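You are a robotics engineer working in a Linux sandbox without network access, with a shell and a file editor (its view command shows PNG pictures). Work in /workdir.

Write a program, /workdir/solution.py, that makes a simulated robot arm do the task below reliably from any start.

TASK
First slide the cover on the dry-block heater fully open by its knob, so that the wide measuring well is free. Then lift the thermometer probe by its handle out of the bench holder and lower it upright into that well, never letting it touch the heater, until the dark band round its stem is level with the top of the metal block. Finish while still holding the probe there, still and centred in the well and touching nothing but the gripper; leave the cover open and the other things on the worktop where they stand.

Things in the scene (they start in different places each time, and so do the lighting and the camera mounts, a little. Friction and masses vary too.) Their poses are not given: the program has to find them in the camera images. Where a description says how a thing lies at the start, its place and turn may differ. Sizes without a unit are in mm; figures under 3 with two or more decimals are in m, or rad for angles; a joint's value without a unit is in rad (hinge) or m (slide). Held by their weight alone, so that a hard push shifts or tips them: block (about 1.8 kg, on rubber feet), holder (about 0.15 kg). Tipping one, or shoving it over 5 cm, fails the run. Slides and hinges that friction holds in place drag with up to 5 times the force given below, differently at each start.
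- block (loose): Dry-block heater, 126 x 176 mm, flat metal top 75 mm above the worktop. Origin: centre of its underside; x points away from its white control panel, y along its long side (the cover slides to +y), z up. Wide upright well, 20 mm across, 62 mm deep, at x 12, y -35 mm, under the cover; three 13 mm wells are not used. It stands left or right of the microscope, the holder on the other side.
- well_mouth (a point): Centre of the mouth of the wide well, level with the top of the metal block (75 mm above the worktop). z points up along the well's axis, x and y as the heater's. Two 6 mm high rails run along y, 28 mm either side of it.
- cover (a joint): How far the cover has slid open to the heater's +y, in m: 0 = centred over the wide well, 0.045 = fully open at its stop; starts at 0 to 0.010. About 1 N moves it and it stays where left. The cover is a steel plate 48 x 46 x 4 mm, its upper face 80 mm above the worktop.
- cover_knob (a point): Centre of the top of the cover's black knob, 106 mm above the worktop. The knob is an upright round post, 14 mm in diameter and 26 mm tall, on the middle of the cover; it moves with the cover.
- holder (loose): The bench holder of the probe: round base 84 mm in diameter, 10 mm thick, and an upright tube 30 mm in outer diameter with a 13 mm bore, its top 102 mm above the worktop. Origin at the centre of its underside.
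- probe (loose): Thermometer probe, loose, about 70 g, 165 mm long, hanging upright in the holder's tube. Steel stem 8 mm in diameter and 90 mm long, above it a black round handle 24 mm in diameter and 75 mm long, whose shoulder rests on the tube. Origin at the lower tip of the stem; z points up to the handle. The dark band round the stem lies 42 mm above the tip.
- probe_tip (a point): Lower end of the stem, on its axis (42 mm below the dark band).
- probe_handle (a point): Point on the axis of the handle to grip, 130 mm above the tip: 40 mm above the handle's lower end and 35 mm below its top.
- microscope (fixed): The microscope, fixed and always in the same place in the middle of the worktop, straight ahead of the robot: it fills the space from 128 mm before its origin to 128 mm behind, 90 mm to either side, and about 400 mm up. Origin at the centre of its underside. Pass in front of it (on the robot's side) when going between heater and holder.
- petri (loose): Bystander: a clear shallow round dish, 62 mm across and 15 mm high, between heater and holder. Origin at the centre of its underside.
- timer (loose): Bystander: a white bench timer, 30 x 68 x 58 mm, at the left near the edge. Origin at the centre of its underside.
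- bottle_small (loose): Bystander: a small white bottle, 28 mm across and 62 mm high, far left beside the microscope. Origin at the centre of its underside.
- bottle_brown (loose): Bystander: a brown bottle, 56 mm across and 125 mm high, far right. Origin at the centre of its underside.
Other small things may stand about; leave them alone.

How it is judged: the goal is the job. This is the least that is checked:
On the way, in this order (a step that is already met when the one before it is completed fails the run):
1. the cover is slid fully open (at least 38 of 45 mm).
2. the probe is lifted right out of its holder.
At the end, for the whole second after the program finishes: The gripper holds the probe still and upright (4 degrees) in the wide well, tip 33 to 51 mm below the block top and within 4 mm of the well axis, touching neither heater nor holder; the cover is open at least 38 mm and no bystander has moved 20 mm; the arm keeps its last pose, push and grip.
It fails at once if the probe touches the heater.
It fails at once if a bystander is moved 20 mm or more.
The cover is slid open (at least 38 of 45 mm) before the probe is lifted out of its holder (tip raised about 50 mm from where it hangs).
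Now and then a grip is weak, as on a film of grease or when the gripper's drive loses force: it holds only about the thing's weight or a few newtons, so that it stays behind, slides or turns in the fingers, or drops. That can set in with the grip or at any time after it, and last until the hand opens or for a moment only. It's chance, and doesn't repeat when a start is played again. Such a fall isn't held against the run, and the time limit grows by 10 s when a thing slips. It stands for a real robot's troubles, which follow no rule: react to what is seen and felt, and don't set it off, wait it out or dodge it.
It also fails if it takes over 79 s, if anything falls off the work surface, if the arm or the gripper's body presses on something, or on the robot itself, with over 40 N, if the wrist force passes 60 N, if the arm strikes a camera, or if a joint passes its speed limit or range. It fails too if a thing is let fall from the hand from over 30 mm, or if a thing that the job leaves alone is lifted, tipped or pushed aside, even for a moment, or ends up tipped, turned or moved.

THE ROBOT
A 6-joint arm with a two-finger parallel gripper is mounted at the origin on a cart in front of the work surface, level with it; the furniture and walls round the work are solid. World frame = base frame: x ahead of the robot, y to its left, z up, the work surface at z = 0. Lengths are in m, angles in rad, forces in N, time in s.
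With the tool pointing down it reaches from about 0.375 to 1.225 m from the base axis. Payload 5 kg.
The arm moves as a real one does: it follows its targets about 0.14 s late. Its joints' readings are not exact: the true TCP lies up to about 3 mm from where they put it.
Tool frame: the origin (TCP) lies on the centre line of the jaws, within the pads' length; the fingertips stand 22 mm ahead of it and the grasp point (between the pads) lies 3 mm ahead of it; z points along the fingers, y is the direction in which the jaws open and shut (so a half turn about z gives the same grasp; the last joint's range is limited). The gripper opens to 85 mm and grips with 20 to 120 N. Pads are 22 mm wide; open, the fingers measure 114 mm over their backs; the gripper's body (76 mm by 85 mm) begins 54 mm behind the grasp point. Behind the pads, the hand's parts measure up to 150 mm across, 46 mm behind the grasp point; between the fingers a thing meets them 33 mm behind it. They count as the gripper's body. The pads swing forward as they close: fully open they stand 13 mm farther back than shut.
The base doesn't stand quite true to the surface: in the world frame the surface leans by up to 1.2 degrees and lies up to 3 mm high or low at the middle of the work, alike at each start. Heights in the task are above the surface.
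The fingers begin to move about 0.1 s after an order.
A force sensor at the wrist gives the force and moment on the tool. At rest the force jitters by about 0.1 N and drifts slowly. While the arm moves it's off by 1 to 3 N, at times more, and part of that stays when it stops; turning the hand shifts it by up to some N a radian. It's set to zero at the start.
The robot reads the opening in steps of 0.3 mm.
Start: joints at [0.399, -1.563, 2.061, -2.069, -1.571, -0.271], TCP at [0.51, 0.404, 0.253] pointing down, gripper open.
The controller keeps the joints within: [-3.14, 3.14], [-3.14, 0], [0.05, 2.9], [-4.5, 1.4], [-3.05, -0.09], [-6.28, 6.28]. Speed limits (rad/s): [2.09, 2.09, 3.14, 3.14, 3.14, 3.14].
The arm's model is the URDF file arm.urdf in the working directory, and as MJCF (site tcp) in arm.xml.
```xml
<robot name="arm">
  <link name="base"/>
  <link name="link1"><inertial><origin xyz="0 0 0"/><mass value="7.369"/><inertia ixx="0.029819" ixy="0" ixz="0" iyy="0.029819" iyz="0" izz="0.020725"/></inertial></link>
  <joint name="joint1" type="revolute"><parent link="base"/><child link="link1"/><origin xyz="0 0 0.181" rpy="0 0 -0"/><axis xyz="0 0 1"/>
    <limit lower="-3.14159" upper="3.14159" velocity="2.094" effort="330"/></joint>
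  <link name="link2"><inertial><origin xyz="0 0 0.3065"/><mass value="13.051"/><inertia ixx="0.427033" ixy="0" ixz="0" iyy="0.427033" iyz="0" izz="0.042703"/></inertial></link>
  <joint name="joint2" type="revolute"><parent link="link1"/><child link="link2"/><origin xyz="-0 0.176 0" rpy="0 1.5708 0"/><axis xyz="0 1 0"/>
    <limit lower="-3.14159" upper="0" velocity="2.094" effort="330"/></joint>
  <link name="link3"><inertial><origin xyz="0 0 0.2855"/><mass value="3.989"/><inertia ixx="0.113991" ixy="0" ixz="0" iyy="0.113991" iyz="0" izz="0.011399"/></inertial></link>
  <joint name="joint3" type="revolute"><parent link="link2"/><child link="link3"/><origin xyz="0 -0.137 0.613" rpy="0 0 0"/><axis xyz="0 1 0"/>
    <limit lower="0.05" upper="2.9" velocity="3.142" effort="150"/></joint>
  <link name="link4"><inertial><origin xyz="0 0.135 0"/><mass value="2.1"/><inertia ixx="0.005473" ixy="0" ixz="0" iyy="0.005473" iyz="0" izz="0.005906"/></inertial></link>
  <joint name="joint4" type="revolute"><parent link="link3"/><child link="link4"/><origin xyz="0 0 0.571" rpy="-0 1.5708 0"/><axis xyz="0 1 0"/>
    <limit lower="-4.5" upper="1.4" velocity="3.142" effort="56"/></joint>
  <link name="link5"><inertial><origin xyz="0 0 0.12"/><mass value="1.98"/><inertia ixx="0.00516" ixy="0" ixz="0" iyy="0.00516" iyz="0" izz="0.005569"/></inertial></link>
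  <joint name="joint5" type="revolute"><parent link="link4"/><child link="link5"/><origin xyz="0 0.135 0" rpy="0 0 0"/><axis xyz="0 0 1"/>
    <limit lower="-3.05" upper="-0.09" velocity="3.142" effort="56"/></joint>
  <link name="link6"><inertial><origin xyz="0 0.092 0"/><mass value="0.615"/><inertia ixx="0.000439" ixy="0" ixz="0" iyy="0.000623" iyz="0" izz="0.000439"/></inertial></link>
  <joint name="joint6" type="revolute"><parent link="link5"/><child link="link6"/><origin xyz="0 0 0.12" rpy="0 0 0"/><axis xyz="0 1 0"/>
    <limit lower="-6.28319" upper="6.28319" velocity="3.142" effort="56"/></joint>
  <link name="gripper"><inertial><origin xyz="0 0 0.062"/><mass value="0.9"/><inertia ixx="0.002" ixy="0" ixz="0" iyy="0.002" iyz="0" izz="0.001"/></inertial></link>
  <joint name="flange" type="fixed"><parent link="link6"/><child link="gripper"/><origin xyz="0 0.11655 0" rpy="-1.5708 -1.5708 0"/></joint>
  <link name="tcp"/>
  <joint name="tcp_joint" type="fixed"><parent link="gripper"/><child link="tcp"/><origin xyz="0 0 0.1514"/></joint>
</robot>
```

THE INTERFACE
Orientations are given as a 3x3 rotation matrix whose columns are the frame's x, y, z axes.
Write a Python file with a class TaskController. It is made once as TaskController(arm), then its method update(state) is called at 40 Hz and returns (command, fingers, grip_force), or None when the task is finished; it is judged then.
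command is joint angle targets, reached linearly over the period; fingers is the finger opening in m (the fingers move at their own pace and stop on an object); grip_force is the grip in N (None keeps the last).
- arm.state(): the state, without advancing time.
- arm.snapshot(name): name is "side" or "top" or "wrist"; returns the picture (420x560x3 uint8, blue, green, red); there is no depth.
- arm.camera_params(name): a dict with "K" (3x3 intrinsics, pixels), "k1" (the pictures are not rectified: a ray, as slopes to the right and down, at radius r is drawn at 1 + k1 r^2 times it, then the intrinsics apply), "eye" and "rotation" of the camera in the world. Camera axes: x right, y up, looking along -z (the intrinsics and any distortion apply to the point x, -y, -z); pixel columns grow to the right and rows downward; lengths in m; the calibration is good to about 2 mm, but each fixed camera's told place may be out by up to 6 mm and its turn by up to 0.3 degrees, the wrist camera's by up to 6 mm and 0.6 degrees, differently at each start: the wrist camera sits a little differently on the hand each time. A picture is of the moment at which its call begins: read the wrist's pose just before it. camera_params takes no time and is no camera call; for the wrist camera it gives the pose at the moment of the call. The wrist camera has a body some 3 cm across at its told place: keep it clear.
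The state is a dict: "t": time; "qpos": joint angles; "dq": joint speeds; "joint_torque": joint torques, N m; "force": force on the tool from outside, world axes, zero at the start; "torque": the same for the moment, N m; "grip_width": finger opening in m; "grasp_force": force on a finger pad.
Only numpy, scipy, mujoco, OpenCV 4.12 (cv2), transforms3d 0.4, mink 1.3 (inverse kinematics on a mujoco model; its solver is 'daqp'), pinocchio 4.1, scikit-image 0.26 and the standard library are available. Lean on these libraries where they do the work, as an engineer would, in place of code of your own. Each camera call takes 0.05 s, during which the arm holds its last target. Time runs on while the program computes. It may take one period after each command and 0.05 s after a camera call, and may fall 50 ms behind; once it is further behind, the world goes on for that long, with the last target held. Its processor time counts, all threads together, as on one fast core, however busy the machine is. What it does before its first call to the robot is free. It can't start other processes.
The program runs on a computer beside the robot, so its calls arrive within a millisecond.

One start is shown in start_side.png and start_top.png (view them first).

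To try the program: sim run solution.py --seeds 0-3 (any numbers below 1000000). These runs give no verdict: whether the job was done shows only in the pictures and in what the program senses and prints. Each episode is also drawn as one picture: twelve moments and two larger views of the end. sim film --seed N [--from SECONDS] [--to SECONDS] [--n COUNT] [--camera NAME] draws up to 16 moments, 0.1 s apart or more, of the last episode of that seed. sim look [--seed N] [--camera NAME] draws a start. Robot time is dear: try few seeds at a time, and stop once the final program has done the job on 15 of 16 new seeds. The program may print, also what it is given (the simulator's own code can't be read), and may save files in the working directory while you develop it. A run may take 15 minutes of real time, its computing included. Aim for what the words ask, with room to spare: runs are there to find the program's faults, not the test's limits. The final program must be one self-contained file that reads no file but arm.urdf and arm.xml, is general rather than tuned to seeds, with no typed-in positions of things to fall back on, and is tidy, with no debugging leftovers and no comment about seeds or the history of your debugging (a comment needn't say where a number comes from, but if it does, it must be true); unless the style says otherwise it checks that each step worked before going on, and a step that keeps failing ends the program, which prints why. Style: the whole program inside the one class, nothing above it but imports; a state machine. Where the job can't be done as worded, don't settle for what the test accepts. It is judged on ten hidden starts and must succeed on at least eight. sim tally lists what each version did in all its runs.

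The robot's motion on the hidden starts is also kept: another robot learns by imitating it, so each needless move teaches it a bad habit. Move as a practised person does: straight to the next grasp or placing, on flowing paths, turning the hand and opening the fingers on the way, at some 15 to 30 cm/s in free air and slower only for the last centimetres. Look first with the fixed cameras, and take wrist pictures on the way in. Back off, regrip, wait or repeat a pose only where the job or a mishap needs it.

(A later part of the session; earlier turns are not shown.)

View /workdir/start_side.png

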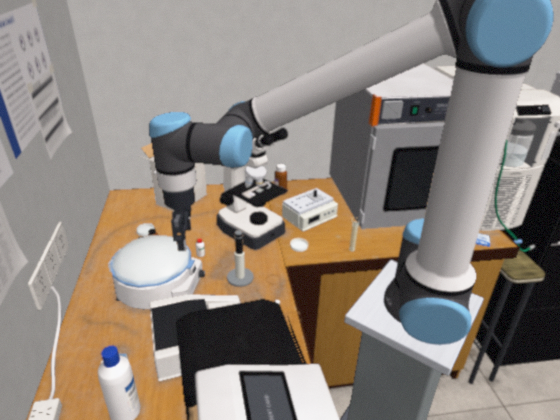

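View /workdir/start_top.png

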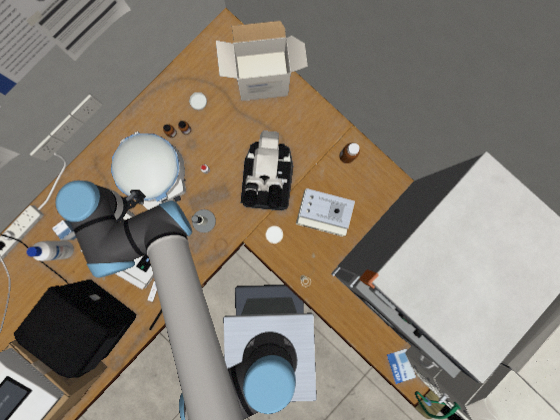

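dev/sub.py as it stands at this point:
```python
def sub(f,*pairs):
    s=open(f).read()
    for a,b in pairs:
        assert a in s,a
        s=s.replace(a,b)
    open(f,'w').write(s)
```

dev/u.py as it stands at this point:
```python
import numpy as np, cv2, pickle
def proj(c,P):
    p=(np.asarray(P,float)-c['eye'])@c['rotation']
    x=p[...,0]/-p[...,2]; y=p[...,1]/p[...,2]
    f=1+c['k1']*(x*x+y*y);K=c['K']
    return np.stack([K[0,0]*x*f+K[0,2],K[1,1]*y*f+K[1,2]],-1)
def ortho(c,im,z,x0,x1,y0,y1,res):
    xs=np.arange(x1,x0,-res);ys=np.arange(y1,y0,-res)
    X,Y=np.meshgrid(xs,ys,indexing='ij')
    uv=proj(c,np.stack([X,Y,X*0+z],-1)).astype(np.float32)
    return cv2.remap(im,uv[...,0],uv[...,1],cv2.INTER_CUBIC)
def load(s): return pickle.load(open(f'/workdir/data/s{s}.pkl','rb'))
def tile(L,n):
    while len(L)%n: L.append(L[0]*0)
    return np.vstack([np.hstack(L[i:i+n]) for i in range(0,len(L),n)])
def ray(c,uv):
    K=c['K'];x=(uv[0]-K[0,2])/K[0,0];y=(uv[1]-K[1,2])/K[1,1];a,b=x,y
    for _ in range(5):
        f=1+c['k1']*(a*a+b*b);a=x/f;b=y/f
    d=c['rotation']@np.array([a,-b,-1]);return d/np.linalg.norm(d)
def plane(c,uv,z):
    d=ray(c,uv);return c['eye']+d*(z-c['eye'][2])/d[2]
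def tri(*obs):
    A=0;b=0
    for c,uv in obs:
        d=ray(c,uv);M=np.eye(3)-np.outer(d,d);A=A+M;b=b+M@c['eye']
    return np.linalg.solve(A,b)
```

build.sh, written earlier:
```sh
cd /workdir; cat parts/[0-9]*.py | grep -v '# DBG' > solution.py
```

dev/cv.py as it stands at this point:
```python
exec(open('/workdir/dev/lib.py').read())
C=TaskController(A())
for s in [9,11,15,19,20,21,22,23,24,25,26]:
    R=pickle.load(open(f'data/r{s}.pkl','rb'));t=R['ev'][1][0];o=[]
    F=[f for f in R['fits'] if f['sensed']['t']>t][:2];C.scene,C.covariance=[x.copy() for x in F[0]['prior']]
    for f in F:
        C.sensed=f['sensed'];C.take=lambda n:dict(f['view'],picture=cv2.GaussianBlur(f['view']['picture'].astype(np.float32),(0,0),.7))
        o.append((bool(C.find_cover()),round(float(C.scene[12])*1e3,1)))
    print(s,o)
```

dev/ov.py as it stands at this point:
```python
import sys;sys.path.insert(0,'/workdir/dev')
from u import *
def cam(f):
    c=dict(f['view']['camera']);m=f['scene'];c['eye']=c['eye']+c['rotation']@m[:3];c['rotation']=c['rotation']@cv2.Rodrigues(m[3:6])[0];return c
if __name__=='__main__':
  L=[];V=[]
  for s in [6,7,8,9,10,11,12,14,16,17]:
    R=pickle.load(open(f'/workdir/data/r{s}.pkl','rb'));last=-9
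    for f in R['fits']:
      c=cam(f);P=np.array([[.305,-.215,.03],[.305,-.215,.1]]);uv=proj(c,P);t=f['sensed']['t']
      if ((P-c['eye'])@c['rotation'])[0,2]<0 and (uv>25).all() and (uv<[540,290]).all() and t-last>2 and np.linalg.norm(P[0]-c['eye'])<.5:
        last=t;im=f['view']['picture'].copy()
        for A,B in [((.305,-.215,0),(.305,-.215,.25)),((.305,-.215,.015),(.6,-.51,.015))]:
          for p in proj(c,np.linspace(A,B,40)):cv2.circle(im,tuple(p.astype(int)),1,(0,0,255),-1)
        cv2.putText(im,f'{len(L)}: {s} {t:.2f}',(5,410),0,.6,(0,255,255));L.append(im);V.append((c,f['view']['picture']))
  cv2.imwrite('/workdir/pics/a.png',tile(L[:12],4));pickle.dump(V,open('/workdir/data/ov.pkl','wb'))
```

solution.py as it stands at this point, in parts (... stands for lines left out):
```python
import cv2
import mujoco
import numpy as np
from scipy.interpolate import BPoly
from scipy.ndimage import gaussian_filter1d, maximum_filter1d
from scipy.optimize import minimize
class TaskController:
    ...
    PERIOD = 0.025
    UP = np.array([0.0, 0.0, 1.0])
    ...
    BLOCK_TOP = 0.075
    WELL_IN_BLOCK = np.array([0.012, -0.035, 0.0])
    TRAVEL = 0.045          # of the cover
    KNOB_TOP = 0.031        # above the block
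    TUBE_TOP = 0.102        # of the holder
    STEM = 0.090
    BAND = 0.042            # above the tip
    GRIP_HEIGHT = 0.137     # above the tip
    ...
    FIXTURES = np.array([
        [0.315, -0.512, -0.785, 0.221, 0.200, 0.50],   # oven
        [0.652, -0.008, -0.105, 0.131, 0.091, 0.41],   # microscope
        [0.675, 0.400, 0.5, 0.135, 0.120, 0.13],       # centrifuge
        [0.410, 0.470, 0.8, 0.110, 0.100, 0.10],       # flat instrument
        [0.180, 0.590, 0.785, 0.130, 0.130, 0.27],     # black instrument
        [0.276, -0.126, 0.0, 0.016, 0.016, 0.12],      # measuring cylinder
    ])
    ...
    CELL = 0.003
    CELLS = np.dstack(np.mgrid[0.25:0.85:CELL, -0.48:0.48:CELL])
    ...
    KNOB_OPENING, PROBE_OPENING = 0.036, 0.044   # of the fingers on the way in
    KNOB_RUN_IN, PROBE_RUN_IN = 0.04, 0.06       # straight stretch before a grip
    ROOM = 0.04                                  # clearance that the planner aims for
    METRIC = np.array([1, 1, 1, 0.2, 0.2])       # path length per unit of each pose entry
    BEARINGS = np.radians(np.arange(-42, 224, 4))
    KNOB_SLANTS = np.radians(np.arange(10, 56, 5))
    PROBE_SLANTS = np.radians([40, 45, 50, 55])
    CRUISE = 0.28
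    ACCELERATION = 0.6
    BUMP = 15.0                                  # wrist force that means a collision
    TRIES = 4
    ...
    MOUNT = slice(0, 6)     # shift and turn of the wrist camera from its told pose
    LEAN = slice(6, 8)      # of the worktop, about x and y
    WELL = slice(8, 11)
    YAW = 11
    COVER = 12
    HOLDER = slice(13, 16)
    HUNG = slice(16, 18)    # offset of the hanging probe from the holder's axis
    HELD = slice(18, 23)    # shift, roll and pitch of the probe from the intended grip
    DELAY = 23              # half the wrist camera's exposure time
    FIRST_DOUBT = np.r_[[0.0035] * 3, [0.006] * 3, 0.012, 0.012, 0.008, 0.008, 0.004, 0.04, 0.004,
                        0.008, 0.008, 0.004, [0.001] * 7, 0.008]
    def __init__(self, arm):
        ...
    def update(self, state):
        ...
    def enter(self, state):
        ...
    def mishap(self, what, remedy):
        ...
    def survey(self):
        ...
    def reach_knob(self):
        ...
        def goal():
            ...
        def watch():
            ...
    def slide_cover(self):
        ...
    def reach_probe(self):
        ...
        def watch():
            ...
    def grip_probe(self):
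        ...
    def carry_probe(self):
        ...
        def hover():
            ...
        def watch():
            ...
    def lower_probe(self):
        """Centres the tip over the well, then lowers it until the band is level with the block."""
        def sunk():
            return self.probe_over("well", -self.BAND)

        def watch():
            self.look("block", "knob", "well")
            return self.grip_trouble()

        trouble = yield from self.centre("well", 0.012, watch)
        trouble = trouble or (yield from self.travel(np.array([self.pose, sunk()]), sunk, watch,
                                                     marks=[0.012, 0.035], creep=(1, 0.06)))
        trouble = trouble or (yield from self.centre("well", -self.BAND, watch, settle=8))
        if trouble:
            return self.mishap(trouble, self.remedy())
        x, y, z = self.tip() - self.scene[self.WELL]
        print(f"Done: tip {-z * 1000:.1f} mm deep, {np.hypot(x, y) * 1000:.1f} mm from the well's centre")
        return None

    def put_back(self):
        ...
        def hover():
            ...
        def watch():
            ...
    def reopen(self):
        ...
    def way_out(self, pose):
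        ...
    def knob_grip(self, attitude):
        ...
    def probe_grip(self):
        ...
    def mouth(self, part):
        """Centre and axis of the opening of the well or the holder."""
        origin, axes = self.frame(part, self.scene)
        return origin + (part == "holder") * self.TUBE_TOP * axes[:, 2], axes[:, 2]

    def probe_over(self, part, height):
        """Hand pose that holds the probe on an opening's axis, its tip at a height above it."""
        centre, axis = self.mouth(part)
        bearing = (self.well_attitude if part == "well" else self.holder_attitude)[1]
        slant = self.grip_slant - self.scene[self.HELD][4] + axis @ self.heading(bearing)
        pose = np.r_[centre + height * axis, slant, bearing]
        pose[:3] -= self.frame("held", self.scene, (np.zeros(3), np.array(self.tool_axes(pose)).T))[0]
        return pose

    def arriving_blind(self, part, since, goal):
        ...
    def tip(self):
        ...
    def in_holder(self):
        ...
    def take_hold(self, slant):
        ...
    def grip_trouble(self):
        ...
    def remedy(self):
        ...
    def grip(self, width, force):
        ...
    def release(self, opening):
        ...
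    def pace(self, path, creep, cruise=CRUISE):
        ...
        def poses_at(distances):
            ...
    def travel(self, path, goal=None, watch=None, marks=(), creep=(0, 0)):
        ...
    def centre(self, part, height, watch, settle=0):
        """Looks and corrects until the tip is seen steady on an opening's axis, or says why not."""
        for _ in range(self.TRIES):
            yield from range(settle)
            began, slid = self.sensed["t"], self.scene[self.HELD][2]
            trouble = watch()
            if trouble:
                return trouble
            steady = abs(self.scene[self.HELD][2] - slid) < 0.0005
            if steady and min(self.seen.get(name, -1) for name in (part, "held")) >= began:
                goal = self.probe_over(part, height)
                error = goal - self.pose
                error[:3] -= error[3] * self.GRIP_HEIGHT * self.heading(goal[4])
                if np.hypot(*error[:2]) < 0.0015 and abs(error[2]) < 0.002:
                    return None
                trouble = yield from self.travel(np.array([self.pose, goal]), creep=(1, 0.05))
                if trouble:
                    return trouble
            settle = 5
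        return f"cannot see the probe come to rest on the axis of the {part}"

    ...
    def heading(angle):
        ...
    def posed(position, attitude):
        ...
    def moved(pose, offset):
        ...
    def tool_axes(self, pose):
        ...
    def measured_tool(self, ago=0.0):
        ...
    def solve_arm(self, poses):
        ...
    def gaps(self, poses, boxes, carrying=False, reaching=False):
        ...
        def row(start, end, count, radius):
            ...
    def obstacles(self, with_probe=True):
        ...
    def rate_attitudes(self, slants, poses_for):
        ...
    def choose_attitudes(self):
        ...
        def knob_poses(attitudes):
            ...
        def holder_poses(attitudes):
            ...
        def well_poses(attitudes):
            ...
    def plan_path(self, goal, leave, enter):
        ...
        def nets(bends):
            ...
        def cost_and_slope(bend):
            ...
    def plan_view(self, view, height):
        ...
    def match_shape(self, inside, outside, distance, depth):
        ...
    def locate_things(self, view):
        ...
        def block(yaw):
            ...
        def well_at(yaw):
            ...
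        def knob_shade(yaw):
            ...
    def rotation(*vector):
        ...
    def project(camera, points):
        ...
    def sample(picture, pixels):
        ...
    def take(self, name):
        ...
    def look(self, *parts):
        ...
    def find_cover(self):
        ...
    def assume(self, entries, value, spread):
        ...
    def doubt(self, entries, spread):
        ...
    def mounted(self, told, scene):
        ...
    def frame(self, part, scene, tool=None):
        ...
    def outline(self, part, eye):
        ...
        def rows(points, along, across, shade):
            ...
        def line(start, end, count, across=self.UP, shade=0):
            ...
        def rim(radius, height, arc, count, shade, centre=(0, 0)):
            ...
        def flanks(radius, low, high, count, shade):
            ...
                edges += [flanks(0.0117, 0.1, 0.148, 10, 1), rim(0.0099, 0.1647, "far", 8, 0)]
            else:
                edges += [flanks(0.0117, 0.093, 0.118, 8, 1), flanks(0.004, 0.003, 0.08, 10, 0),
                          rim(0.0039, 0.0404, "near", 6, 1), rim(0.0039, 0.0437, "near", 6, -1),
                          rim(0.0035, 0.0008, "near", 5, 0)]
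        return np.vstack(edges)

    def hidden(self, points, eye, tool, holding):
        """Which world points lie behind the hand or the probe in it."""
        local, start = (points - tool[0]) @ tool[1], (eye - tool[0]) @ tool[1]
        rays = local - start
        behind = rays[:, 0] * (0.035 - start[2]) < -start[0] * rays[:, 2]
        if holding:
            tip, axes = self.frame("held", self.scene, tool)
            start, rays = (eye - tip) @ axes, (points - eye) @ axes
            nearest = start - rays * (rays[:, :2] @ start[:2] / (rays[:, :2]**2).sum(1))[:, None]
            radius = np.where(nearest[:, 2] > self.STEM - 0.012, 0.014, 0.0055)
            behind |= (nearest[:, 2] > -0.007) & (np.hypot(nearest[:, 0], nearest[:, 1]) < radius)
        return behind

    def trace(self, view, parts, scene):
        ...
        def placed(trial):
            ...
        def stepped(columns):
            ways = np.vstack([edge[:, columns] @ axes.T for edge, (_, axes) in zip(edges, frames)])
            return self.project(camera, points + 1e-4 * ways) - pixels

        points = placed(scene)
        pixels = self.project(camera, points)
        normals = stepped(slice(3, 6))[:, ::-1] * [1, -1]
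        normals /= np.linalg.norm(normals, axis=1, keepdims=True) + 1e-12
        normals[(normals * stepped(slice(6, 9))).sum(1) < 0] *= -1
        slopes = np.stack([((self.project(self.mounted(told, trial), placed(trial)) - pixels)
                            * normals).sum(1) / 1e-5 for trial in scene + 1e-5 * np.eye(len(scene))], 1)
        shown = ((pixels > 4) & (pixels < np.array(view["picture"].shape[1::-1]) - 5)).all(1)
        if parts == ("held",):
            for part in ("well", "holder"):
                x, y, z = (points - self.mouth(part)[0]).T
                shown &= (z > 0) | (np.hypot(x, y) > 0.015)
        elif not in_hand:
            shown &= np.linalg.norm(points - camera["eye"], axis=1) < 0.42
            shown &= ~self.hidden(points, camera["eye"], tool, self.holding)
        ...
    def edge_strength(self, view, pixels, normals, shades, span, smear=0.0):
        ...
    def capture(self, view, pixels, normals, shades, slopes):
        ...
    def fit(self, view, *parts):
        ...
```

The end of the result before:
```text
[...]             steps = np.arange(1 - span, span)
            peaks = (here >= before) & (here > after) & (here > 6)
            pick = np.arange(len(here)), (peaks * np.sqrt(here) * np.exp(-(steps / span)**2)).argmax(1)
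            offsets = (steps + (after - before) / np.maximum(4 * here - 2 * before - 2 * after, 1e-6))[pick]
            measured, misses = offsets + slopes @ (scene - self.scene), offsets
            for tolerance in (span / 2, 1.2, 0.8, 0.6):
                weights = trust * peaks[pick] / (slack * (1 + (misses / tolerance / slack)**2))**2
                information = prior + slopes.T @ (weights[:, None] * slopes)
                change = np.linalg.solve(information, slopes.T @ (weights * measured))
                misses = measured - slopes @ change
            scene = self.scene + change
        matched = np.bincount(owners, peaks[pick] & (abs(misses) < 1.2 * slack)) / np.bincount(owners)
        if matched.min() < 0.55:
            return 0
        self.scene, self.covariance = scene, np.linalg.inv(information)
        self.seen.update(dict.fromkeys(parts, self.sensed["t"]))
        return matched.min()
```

```bash
cd /workdir; python3 - <<'E'
import sys;sys.path.insert(0,'dev')
from sub import sub
s=open('parts/5fine.py').read()
a=s.index('    def hidden');b=s.index('    def trace')
s=s[:a]+'''    def hidden(self, points, on_knob, eye, tool):
        """Which world points lie behind the hand, the knob or the held probe."""
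        def passing(part):
            origin, axes = self.frame(part, self.scene, tool)
            start, rays = (eye - origin) @ axes, (points - eye) @ axes
            x, y, z = (start - rays * (rays[:, :2] @ start[:2] / (rays[:, :2]**2).sum(1))[:, None]).T
            return np.hypot(x, y), z

        lens, sights = (eye - tool[0]) @ tool[1], (points - eye) @ tool[1]
        behind = sights[:, 0] * (0.035 - lens[2]) < -lens[0] * sights[:, 2]
        apart, height = passing("knob")
        behind |= ~on_knob & (apart < 0.008) & (height > 0) & (height < self.KNOB_TOP + 0.005)
        if self.holding:
            apart, height = passing("held")
            behind |= (height > -0.007) & (apart < np.where(height > self.STEM - 0.012, 0.014, 0.0055))
        return behind

'''+s[b:]
open('parts/5fine.py','w').write(s)
sub('parts/5fine.py',('self.hidden(points, camera["eye"], tool, self.holding)','self.hidden(points, np.array(parts)[owners] == "knob", camera["eye"], tool)'))
sub('parts/1states.py',('''        trouble = trouble or (yield from self.centre("well", -self.BAND''','''        # Stem and knob may hide the well's rim by now; the block's edges locate it too.
        trouble = trouble or (yield from self.centre("block", -self.BAND'''),('self.well_attitude if part == "well" else self.holder_attitude','self.holder_attitude if part == "holder" else self.well_attitude'),
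("opening of the well or the holder.","opening in the holder or in the block."))
sub('parts/2moves.py',("come to rest on the axis of the {part}","come to rest, centred, at the {part}"))
E
bash dev/build.sh; grep -n "DBG\|dbg\|seed" solution.py; sim run solution.py --seeds 100-107 | sed 's/(forces.*limit)//' | grep -v printed
cat > dev/ends.py <<'E'
import cv2,glob,os,sys;sys.path.insert(0,'/workdir/dev')
from u import tile
F=[max(glob.glob(f'/workdir/pics/film*_{s}.png'),key=os.path.getmtime) for s in sys.argv[1:]]
cv2.imwrite('/workdir/pics/a.png',tile([cv2.imread(f)[675:,80:1080] for f in F],2))
E
python3 dev/ends.py $(seq 100 107)
```

View /workdir/pics/a.png

```text
seed 100: ran (14.23 s, 0.18 s of it while the program computed)
  peaks : {'wrist_N': 7.41, 'joint_speed': 0.4}
    Done: tip 41.7 mm deep, 0.4 mm from the well's centre
seed 101: ran (14.39 s, 0.17 s of it while the program computed)
  peaks : {'wrist_N': 7.54, 'joint_speed': 0.58}
    Done: tip 41.9 mm deep, 0.5 mm from the well's centre
seed 102: ran (12.75 s, 0.15 s of it while the program computed)
  peaks : {'wrist_N': 11.23, 'joint_speed': 0.39}
    Done: tip 41.7 mm deep, 0.4 mm from the well's centre
seed 103: ran (16.42 s, 0.29 s of it while the program computed)
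  peaks : {'wrist_N': 7.9, 'joint_speed': 0.41}
    Done: tip 41.8 mm deep, 0.6 mm from the well's centre
seed 104: ran (12.0 s, 0.17 s of it while the program computed)
  peaks : {'wrist_N': 9.66, 'joint_speed': 0.46}
    Done: tip 41.9 mm deep, 0.6 mm from the well's centre
seed 105: ran (14.17 s, 0.14 s of it while the program computed)
  peaks : {'wrist_N': 10.62, 'joint_speed': 0.37}
    Done: tip 41.8 mm deep, 0.4 mm from the well's centre
seed 106: ran (17.31 s, 0.26 s of it while the program computed)
  peaks : {'wrist_N': 8.75, 'joint_speed': 0.34}
    Done: tip 41.8 mm deep, 0.4 mm from the well's centre
seed 107: ran (14.27 s, 0.2 s of it while the program computed)
  peaks : {'wrist_N': 8.27, 'joint_speed': 0.4}
    Done: tip 41.9 mm deep, 0.6 mm from the well's centre
seed 100 drawn, picture: /workdir/pics/film_78_100.png
seed 101 drawn, picture: /workdir/pics/film_78_101.png
seed 102 drawn, picture: /workdir/pics/film_78_102.png
seed 103 drawn, picture: /workdir/pics/film_78_103.png
seed 104 drawn, picture: /workdir/pics/film_78_104.png
seed 105 drawn, picture: /workdir/pics/film_78_105.png
seed 106 drawn, picture: /workdir/pics/film_78_106.png
seed 107 drawn, picture: /workdir/pics/film_78_107.png
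8 run
```

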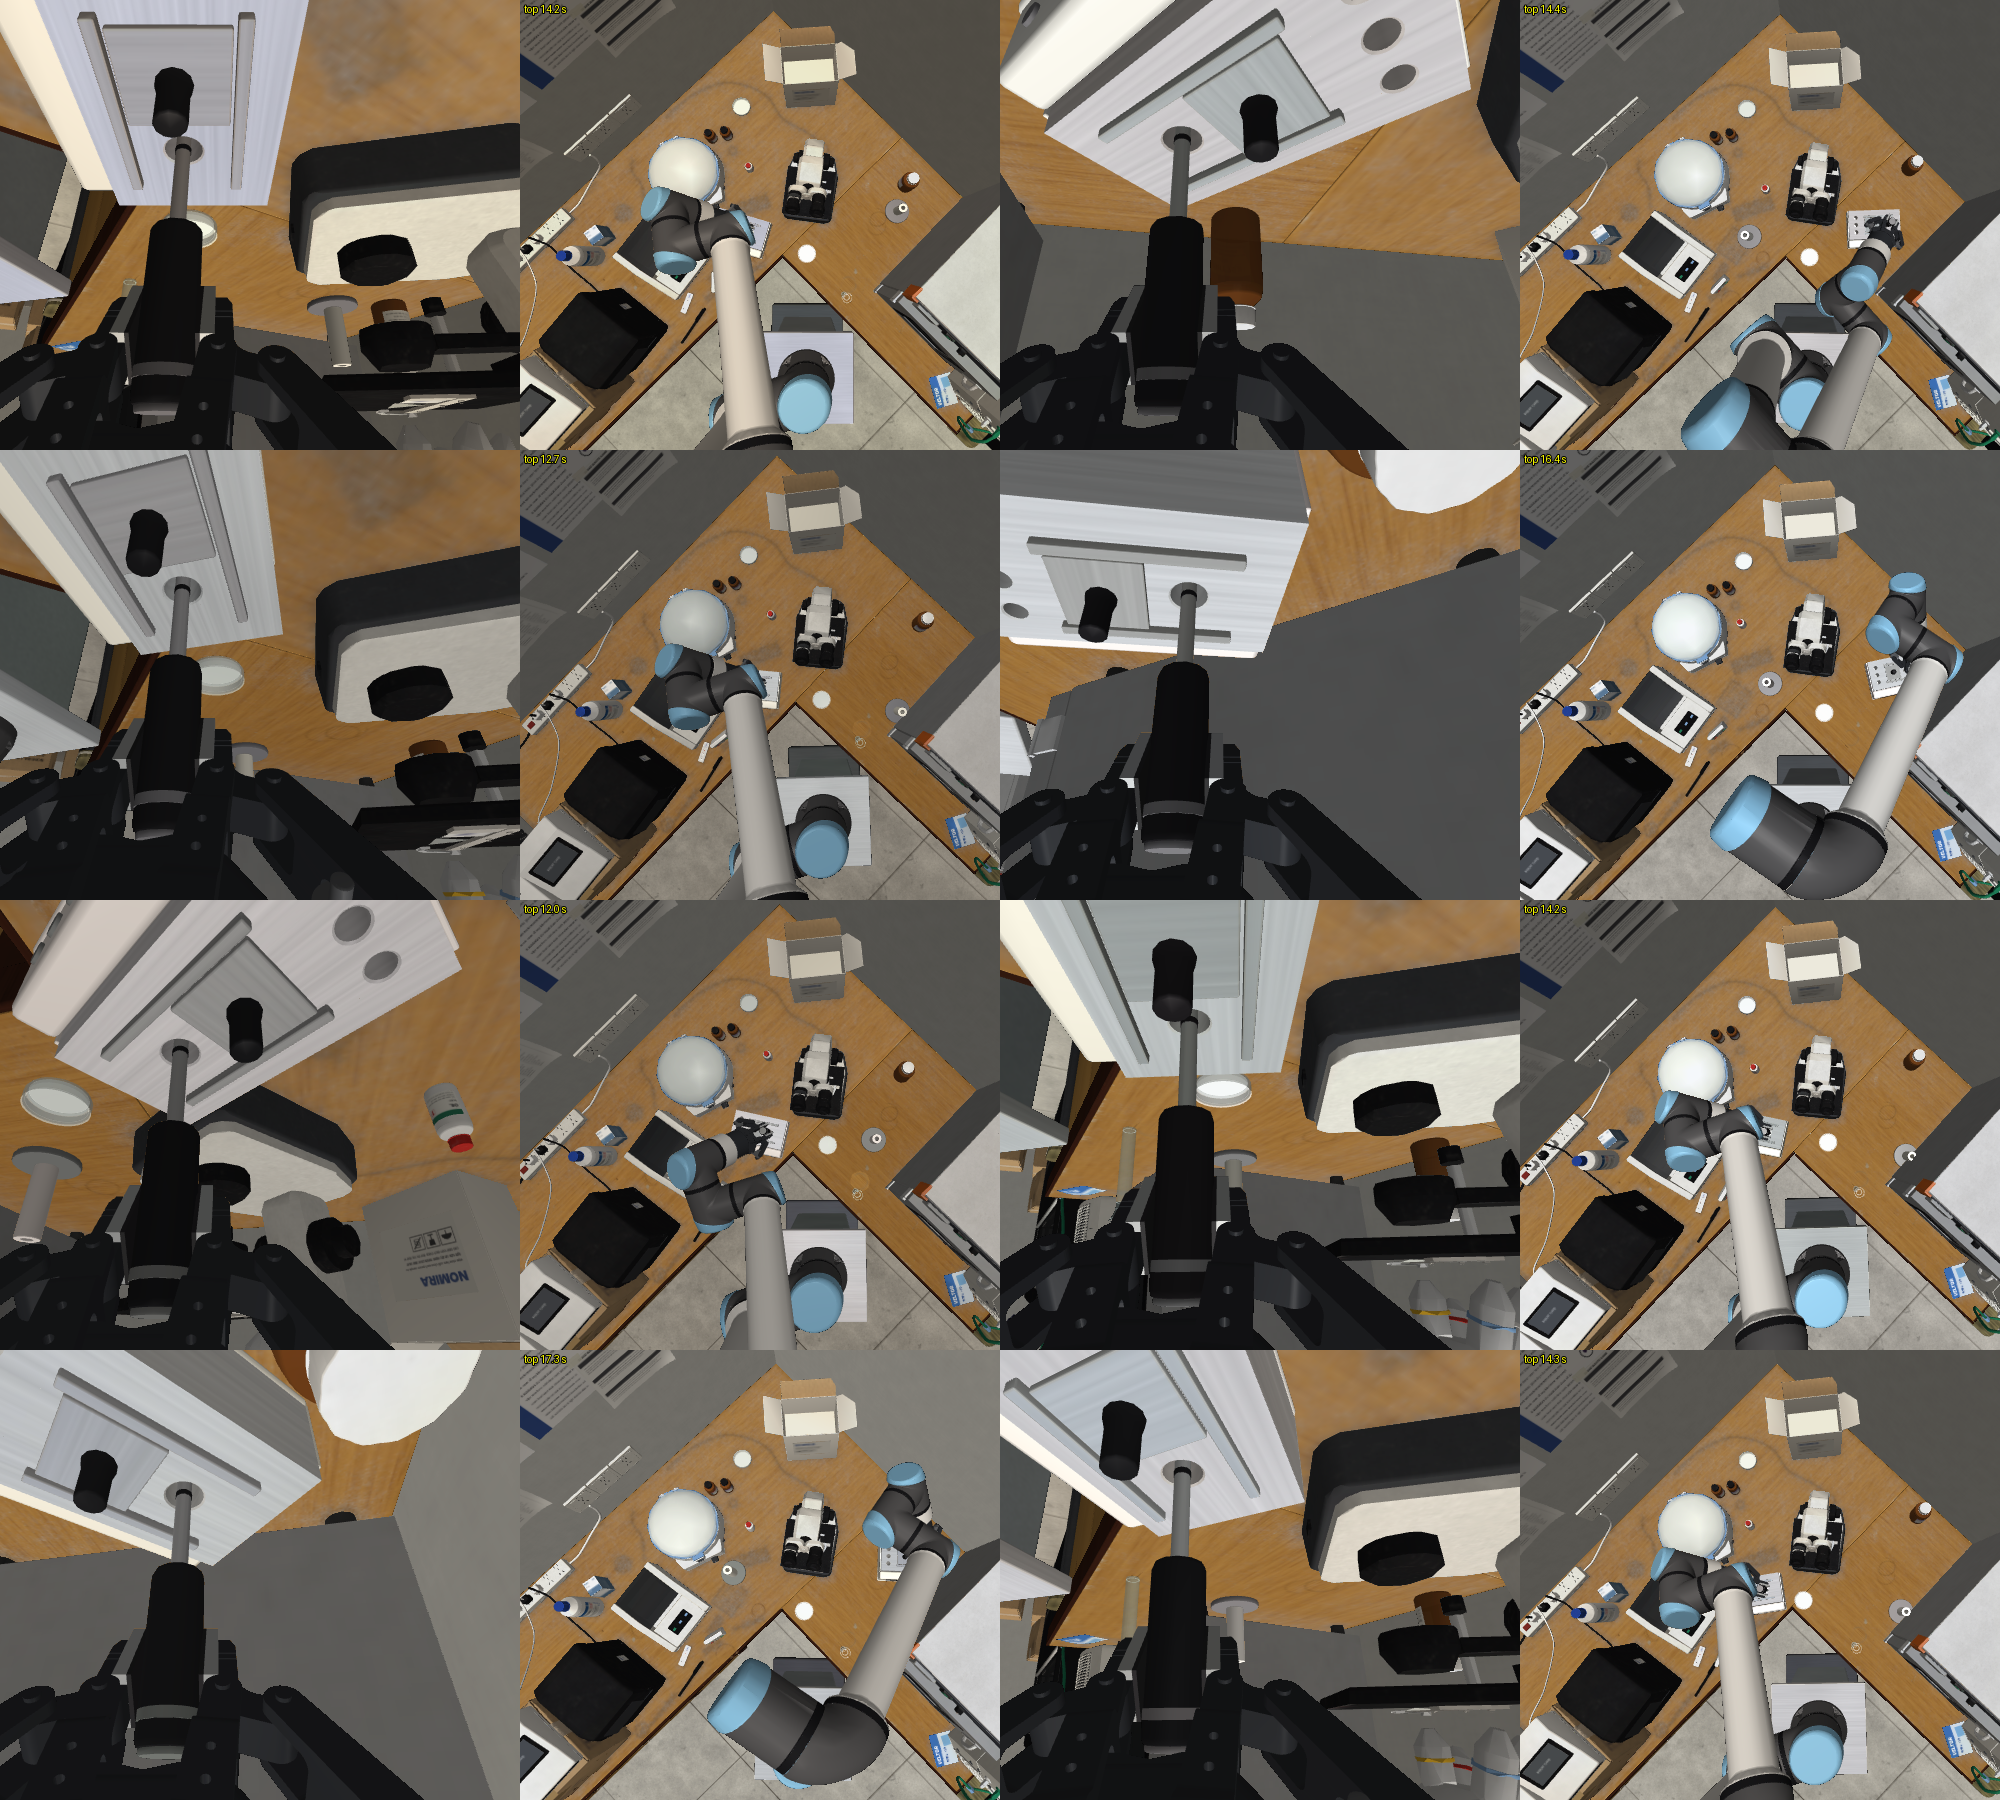

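```bash
cd /workdir; sim run solution.py --seeds 108-115 | sed 's/(forces.*limit)//' | grep -v 'printed\|drawn'; python3 dev/ends.py $(seq 108 115); sim tally; sed -n 308,500p solution.py
```

View /workdir/pics/a.png

```text
seed 108: ran (12.88 s, 0.16 s of it while the program computed)
  peaks : {'wrist_N': 8.55, 'joint_speed': 0.42}
    Done: tip 41.8 mm deep, 0.3 mm from the well's centre
seed 109: ran (14.86 s, 0.21 s of it while the program computed)
  peaks : {'wrist_N': 7.39, 'joint_speed': 0.62}
    Done: tip 41.8 mm deep, 0.4 mm from the well's centre
seed 110: ran (15.23 s, 0.21 s of it while the program computed)
  peaks : {'wrist_N': 9.09, 'joint_speed': 0.53}
    Done: tip 41.6 mm deep, 0.6 mm from the well's centre
seed 111: ran (12.16 s, 0.16 s of it while the program computed)
  peaks : {'wrist_N': 7.33, 'joint_speed': 0.63}
    Done: tip 41.7 mm deep, 1.0 mm from the well's centre
seed 112: ran (12.34 s, 0.14 s of it while the program computed)
  peaks : {'wrist_N': 10.03, 'joint_speed': 0.6}
    Done: tip 41.9 mm deep, 0.7 mm from the well's centre
seed 113: ran (12.17 s, 0.15 s of it while the program computed)
  peaks : {'wrist_N': 7.65, 'joint_speed': 0.35}
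    Done: tip 41.8 mm deep, 0.2 mm from the well's centre
seed 114: ran (14.87 s, 0.23 s of it while the program computed)
  peaks : {'wrist_N': 7.15, 'joint_speed': 0.58}
    Done: tip 41.9 mm deep, 0.4 mm from the well's centre
seed 115: ran (14.12 s, 0.19 s of it while the program computed)
  peaks : {'wrist_N': 7.99, 'joint_speed': 0.52}
    Done: tip 41.9 mm deep, 0.4 mm from the well's centre
8 run
version 1, dev/grab.py: 2 runs, on seeds 0-1; peak wrist force 0 N, highest fall 0 mm, largest shift of a thing to be left alone 0 mm
version 2, dev/grab.py: 20 runs, on seeds 0-19; peak wrist force 0 N, highest fall 0 mm, largest shift of a thing to be left alone 0 mm
version 3, dev/gather.py: 3 runs, on seeds 2,5,7; peak wrist force 20 N, highest fall 189 mm, largest shift of a thing to be left alone 0 mm
version 4, dev/cur.py: 4 runs, on seeds 0-3; peak wrist force 7 N, highest fall 0 mm, largest shift of a thing to be left alone 0 mm
version 5, dev/cur.py: 6 runs, on seeds 0,3-7; peak wrist force 10 N, highest fall 0 mm, largest shift of a thing to be left alone 0 mm
version 6, dev/cur.py: 12 runs, on seeds 8-19; peak wrist force 10 N, highest fall 0 mm, largest shift of a thing to be left alone 0 mm
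version 7, dev/cur.py: 10 runs, on seeds 11,15,19-26; peak wrist force 12 N, highest fall 0 mm, largest shift of a thing to be left alone 0 mm
version 8, dev/cur.py: 6 runs, on seeds 19-24; peak wrist force 11 N, highest fall 1072 mm, largest shift of a thing to be left alone 52 mm
version 9, dev/cur.py: 2 runs, on seeds 21,24; peak wrist force 9 N, highest fall 0 mm, largest shift of a thing to be left alone 0 mm
version 10, dev/cur.py: 3 runs, on seeds 9,19,23; peak wrist force 11 N, highest fall 0 mm, largest shift of a thing to be left alone 0 mm
version 11, dev/cur.py: 2 runs, on seeds 21,26; peak wrist force 9 N, highest fall 0 mm, largest shift of a thing to be left alone 0 mm
version 12, solution.py as it stands: 16 runs, on seeds 100-115; peak wrist force 11 N, highest fall 0 mm, largest shift of a thing to be left alone 0 mm
        """Centre and axis of the opening in the holder or in the block."""
        origin, axes = self.frame(part, self.scene)
        return origin + (part == "holder") * self.TUBE_TOP * axes[:, 2], axes[:, 2]

    def probe_over(self, part, height):
        """Hand pose that holds the probe on an opening's axis, its tip at a height above it."""
        centre, axis = self.mouth(part)
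        bearing = (self.holder_attitude if part == "holder" else self.well_attitude)[1]
        slant = self.grip_slant - self.scene[self.HELD][4] + axis @ self.heading(bearing)
        pose = np.r_[centre + height * axis, slant, bearing]
        pose[:3] -= self.frame("held", self.scene, (np.zeros(3), np.array(self.tool_axes(pose)).T))[0]
        return pose

    def arriving_blind(self, part, since, goal):
        """Whether the hand is almost at a part that no picture on the way has shown."""
        return self.seen.get(part, -1) < since and np.linalg.norm((goal - self.pose)[:3]) < 0.03

    def tip(self):
        """Where the tip of the held probe is."""
        return self.frame("held", self.scene, self.measured_tool())[0]

    def in_holder(self):
        """Whether the tip of the held probe is inside the holder's tube."""
        x, y, z = self.tip() - self.mouth("holder")[0]
        return z < 0 and np.hypot(x, y) < 0.012

    def take_hold(self, slant):
        """Starts tracking the probe in the hand; it is upright when the hand has this slant."""
        self.holding, self.grip_slant, self.blind_looks = True, slant, 0
        self.assume(self.HELD, 0, [0.001, 0.0005, 0.001, 0.01, 0.01])

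    def grip_trouble(self):
        """Says so if the probe has moved in the fingers by more than can be allowed for."""
        if self.blind_looks > 1:
            return "cannot make out the probe in the fingers"
        _, _, slid, _, turned = self.scene[self.HELD]
        if abs(slid) > (0.005 if self.in_holder() else 0.015) or abs(turned) > 0.15:
            return f"the probe slipped {-slid * 1000:.0f} mm and {np.degrees(turned):.0f} degrees"
        return None

    def remedy(self):
        """The state to go to when carrying the probe has gone wrong; None if it has fallen."""
        if self.holding:
            return self.put_back
        x, y, _ = self.tip() - self.mouth("holder")[0]
        return self.reopen if np.hypot(x, y) < 0.03 else None

    # ------------------------------------------------------------------------ moves

    def grip(self, width, force):
        """Closes the fingers; returns whether they stopped on something of that width."""
        self.fingers, self.grip_force = 0.0, force
        firm = 0
        for _ in range(40):
            if self.sensed["grip_width"] > width + 0.008:
                self.free_force = self.sensed["force"]
            yield
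            firm += self.sensed["grasp_force"] > 0.5 * force
            if firm > 2:
                break
        return abs(self.sensed["grip_width"] - width) < 0.004

    def release(self, opening):
        """Opens the fingers and waits only until they are off the thing."""
        self.holding, self.fingers = False, opening
        free = min(self.sensed["grip_width"] + 0.003, opening - 0.003)
        for _ in range(40):
            yield
            if self.sensed["grip_width"] > free:
                break

    def pace(self, path, creep, cruise=CRUISE):
        """The poses of a path at each period, and the distance covered at each.

        creep is the length of the path's slow end and the speed there.
        """
        lengths = np.r_[0, np.cumsum(np.linalg.norm(np.diff(path, axis=0) * self.METRIC, axis=1) + 1e-9)]

        def poses_at(distances):
            return np.stack([np.interp(distances, lengths, entry) for entry in path.T], 1)

        grid, step = np.linspace(0, lengths[-1], 200, retstep=True)
        bend = np.gradient(np.gradient(poses_at(grid) * self.METRIC, step, axis=0), step, axis=0)
        bend = np.linalg.norm(gaussian_filter1d(bend, 2, axis=0), axis=1)
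        limits = np.minimum(np.where(lengths[-1] - grid < creep[0], creep[1], cruise)**2,
                            2 * self.ACCELERATION / (bend + 1e-9))
        limits[[0, -1]] = 0
        speeds = np.sqrt((limits + 2 * self.ACCELERATION * abs(grid[:, None] - grid)).min(1))
        times = np.r_[0, np.cumsum(2 * step / (speeds[1:] + speeds[:-1]))]
        covered = np.interp(np.arange(0, times[-1] + 2 * self.PERIOD, self.PERIOD), times, grid)
        covered = np.r_[gaussian_filter1d(covered, 1.5, mode="nearest")[:-1], lengths[-1]]
        return poses_at(covered), covered

    def travel(self, path, goal=None, watch=None, marks=(), creep=(0, 0)):
        """Follows a path; returns None on arrival, or else what stopped it.

        watch is called at each mark, a distance from the start or, if negative, from the end.
        The path is steered smoothly towards goal(), which shifts as pictures refine the scene.
        """
        poses, covered = self.pace(path, creep)
        marks = [mark if mark > 0 else covered[-1] + mark for mark in marks]
        rest, trail = self.sensed["force"], [self.pose]
        wanted = eased = shift = np.zeros(5)
        index = 0
        while index < len(poses) or abs((wanted - shift) * self.METRIC).max() > 2e-4:
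            # A picture holds the arm's target for two periods: skip one before it and one after.
            looking = bool(marks) and covered[min(index, len(poses) - 1)] >= marks[0]
            here = min(index + looking, len(poses) - 1)
            eased = eased + 0.35 * (wanted - eased)
            shift = shift + 0.35 * (eased - shift)
            self.pose = poses[here] + shift
            trail.append(self.pose)
            index += 1 + 2 * looking
            yield
            if np.linalg.norm(self.sensed["force"] - rest) > self.BUMP:
                self.pose = trail[max(len(trail) - 12, 0)]
                yield from range(10)
                return "the hand met something"
            if self.holding and self.sensed["grip_width"] < 0.018:
                self.holding = False
                return "the probe left the fingers"
            if looking:
                marks.pop(0)
                trouble = watch()
                if trouble:
                    return trouble
                if covered[-1] - covered[here] < 0.21:
                    wanted = goal() - path[-1]
        return None

    def centre(self, part, height, watch, settle=0):
        """Looks and corrects until the tip is seen steady on an opening's axis, or says why not."""
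        for _ in range(self.TRIES):
            yield from range(settle)
            began, slid = self.sensed["t"], self.scene[self.HELD][2]
            trouble = watch()
            if trouble:
                return trouble
            steady = abs(self.scene[self.HELD][2] - slid) < 0.0005
            if steady and min(self.seen.get(name, -1) for name in (part, "held")) >= began:
                goal = self.probe_over(part, height)
                error = goal - self.pose
                error[:3] -= error[3] * self.GRIP_HEIGHT * self.heading(goal[4])
                if np.hypot(*error[:2]) < 0.0015 and abs(error[2]) < 0.002:
                    return None
                trouble = yield from self.travel(np.array([self.pose, goal]), creep=(1, 0.05))
                if trouble:
                    return trouble
            settle = 5
        return f"cannot see the probe come to rest, centred, at the {part}"

    # ------------------------------------------------------- kinematics and planning

    @staticmethod
    def heading(angle):
        """Level unit vector(s) at the given angle from the world's x axis."""
        return np.stack([np.cos(angle), np.sin(angle), np.zeros_like(angle)], -1)

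    @staticmethod
    def posed(position, attitude):
        """Pose(s) at a position, with the given slant and bearing."""
        return np.concatenate([np.broadcast_to(position, (*np.shape(attitude)[:-1], 3)), attitude], -1)

    @staticmethod
    def moved(pose, offset):
        """Pose(s) shifted without turning."""
        return np.concatenate([pose[..., :3] + offset, pose[..., 3:]], -1)

    def tool_axes(self, pose):
        """The tool's x, y and z axes at the given pose(s)."""
        slant, back = pose[..., 3:4], self.heading(pose[..., 4])
        x = np.cos(slant) * back - np.sin(slant) * self.UP
        z = -np.sin(slant) * back - np.cos(slant) * self.UP
        return x, self.heading(pose[..., 4] - np.pi / 2), z

    def measured_tool(self, ago=0.0):
        """Position and rotation of the TCP by the joint readings, now or a moment ago."""
        self.data.qpos[:] = self.sensed["qpos"] - ago * self.sensed["dq"]
        mujoco.mj_kinematics(self.model, self.data)
        site = self.data.site("tcp")
        return site.xpos.copy(), site.xmat.reshape(3, 3).copy()

    def solve_arm(self, poses):
        """Closed-form inverse kinematics, for the planner's thousands of poses at once.

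        Returns the joint angles, the centres of the elbow and the three wrist joints,
        and the direction of the shoulder's axis.
        """
        link = self.model.body_pos
        height, upper, fore, hop = link[1, 2], link[3, 2], link[4, 2], link[6, 2]
        x, _, z = self.tool_axes(poses)
        wrist3 = poses[:, :3] - (link[7, 1] + self.model.site_pos[0, 2]) * z
        aside = link[2:6, 1].sum() / np.hypot(wrist3[:, 0], wrist3[:, 1])
```

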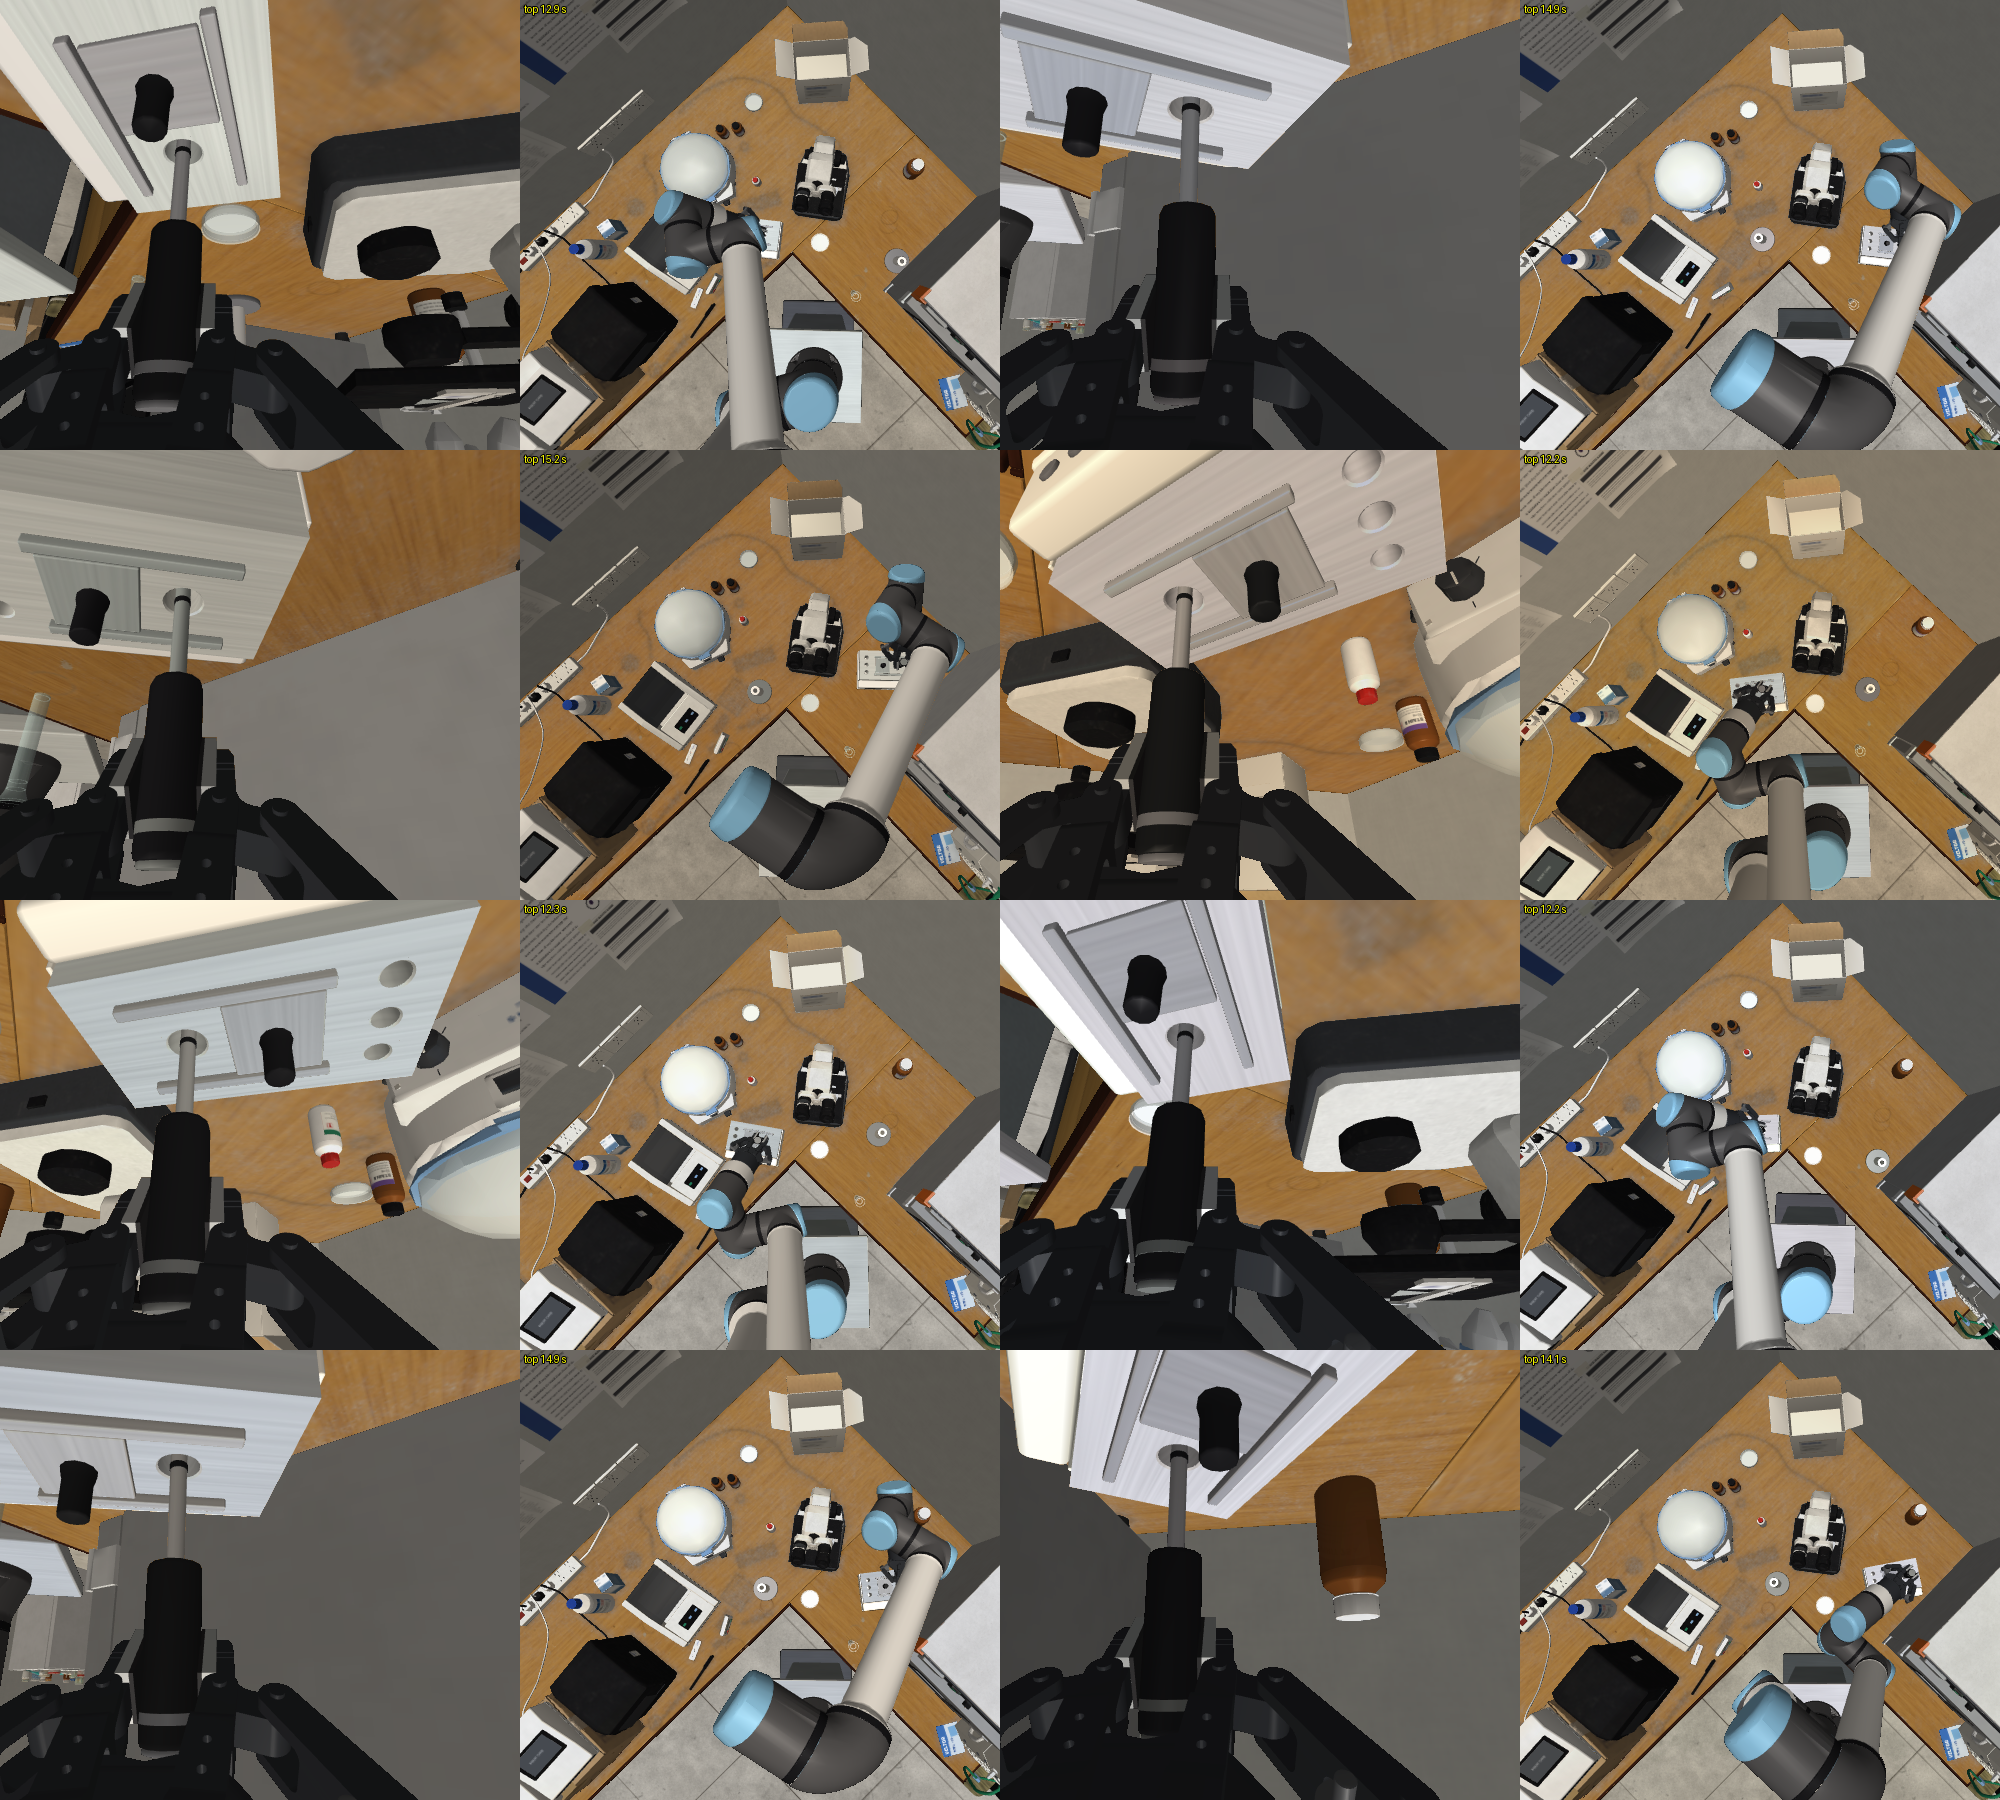

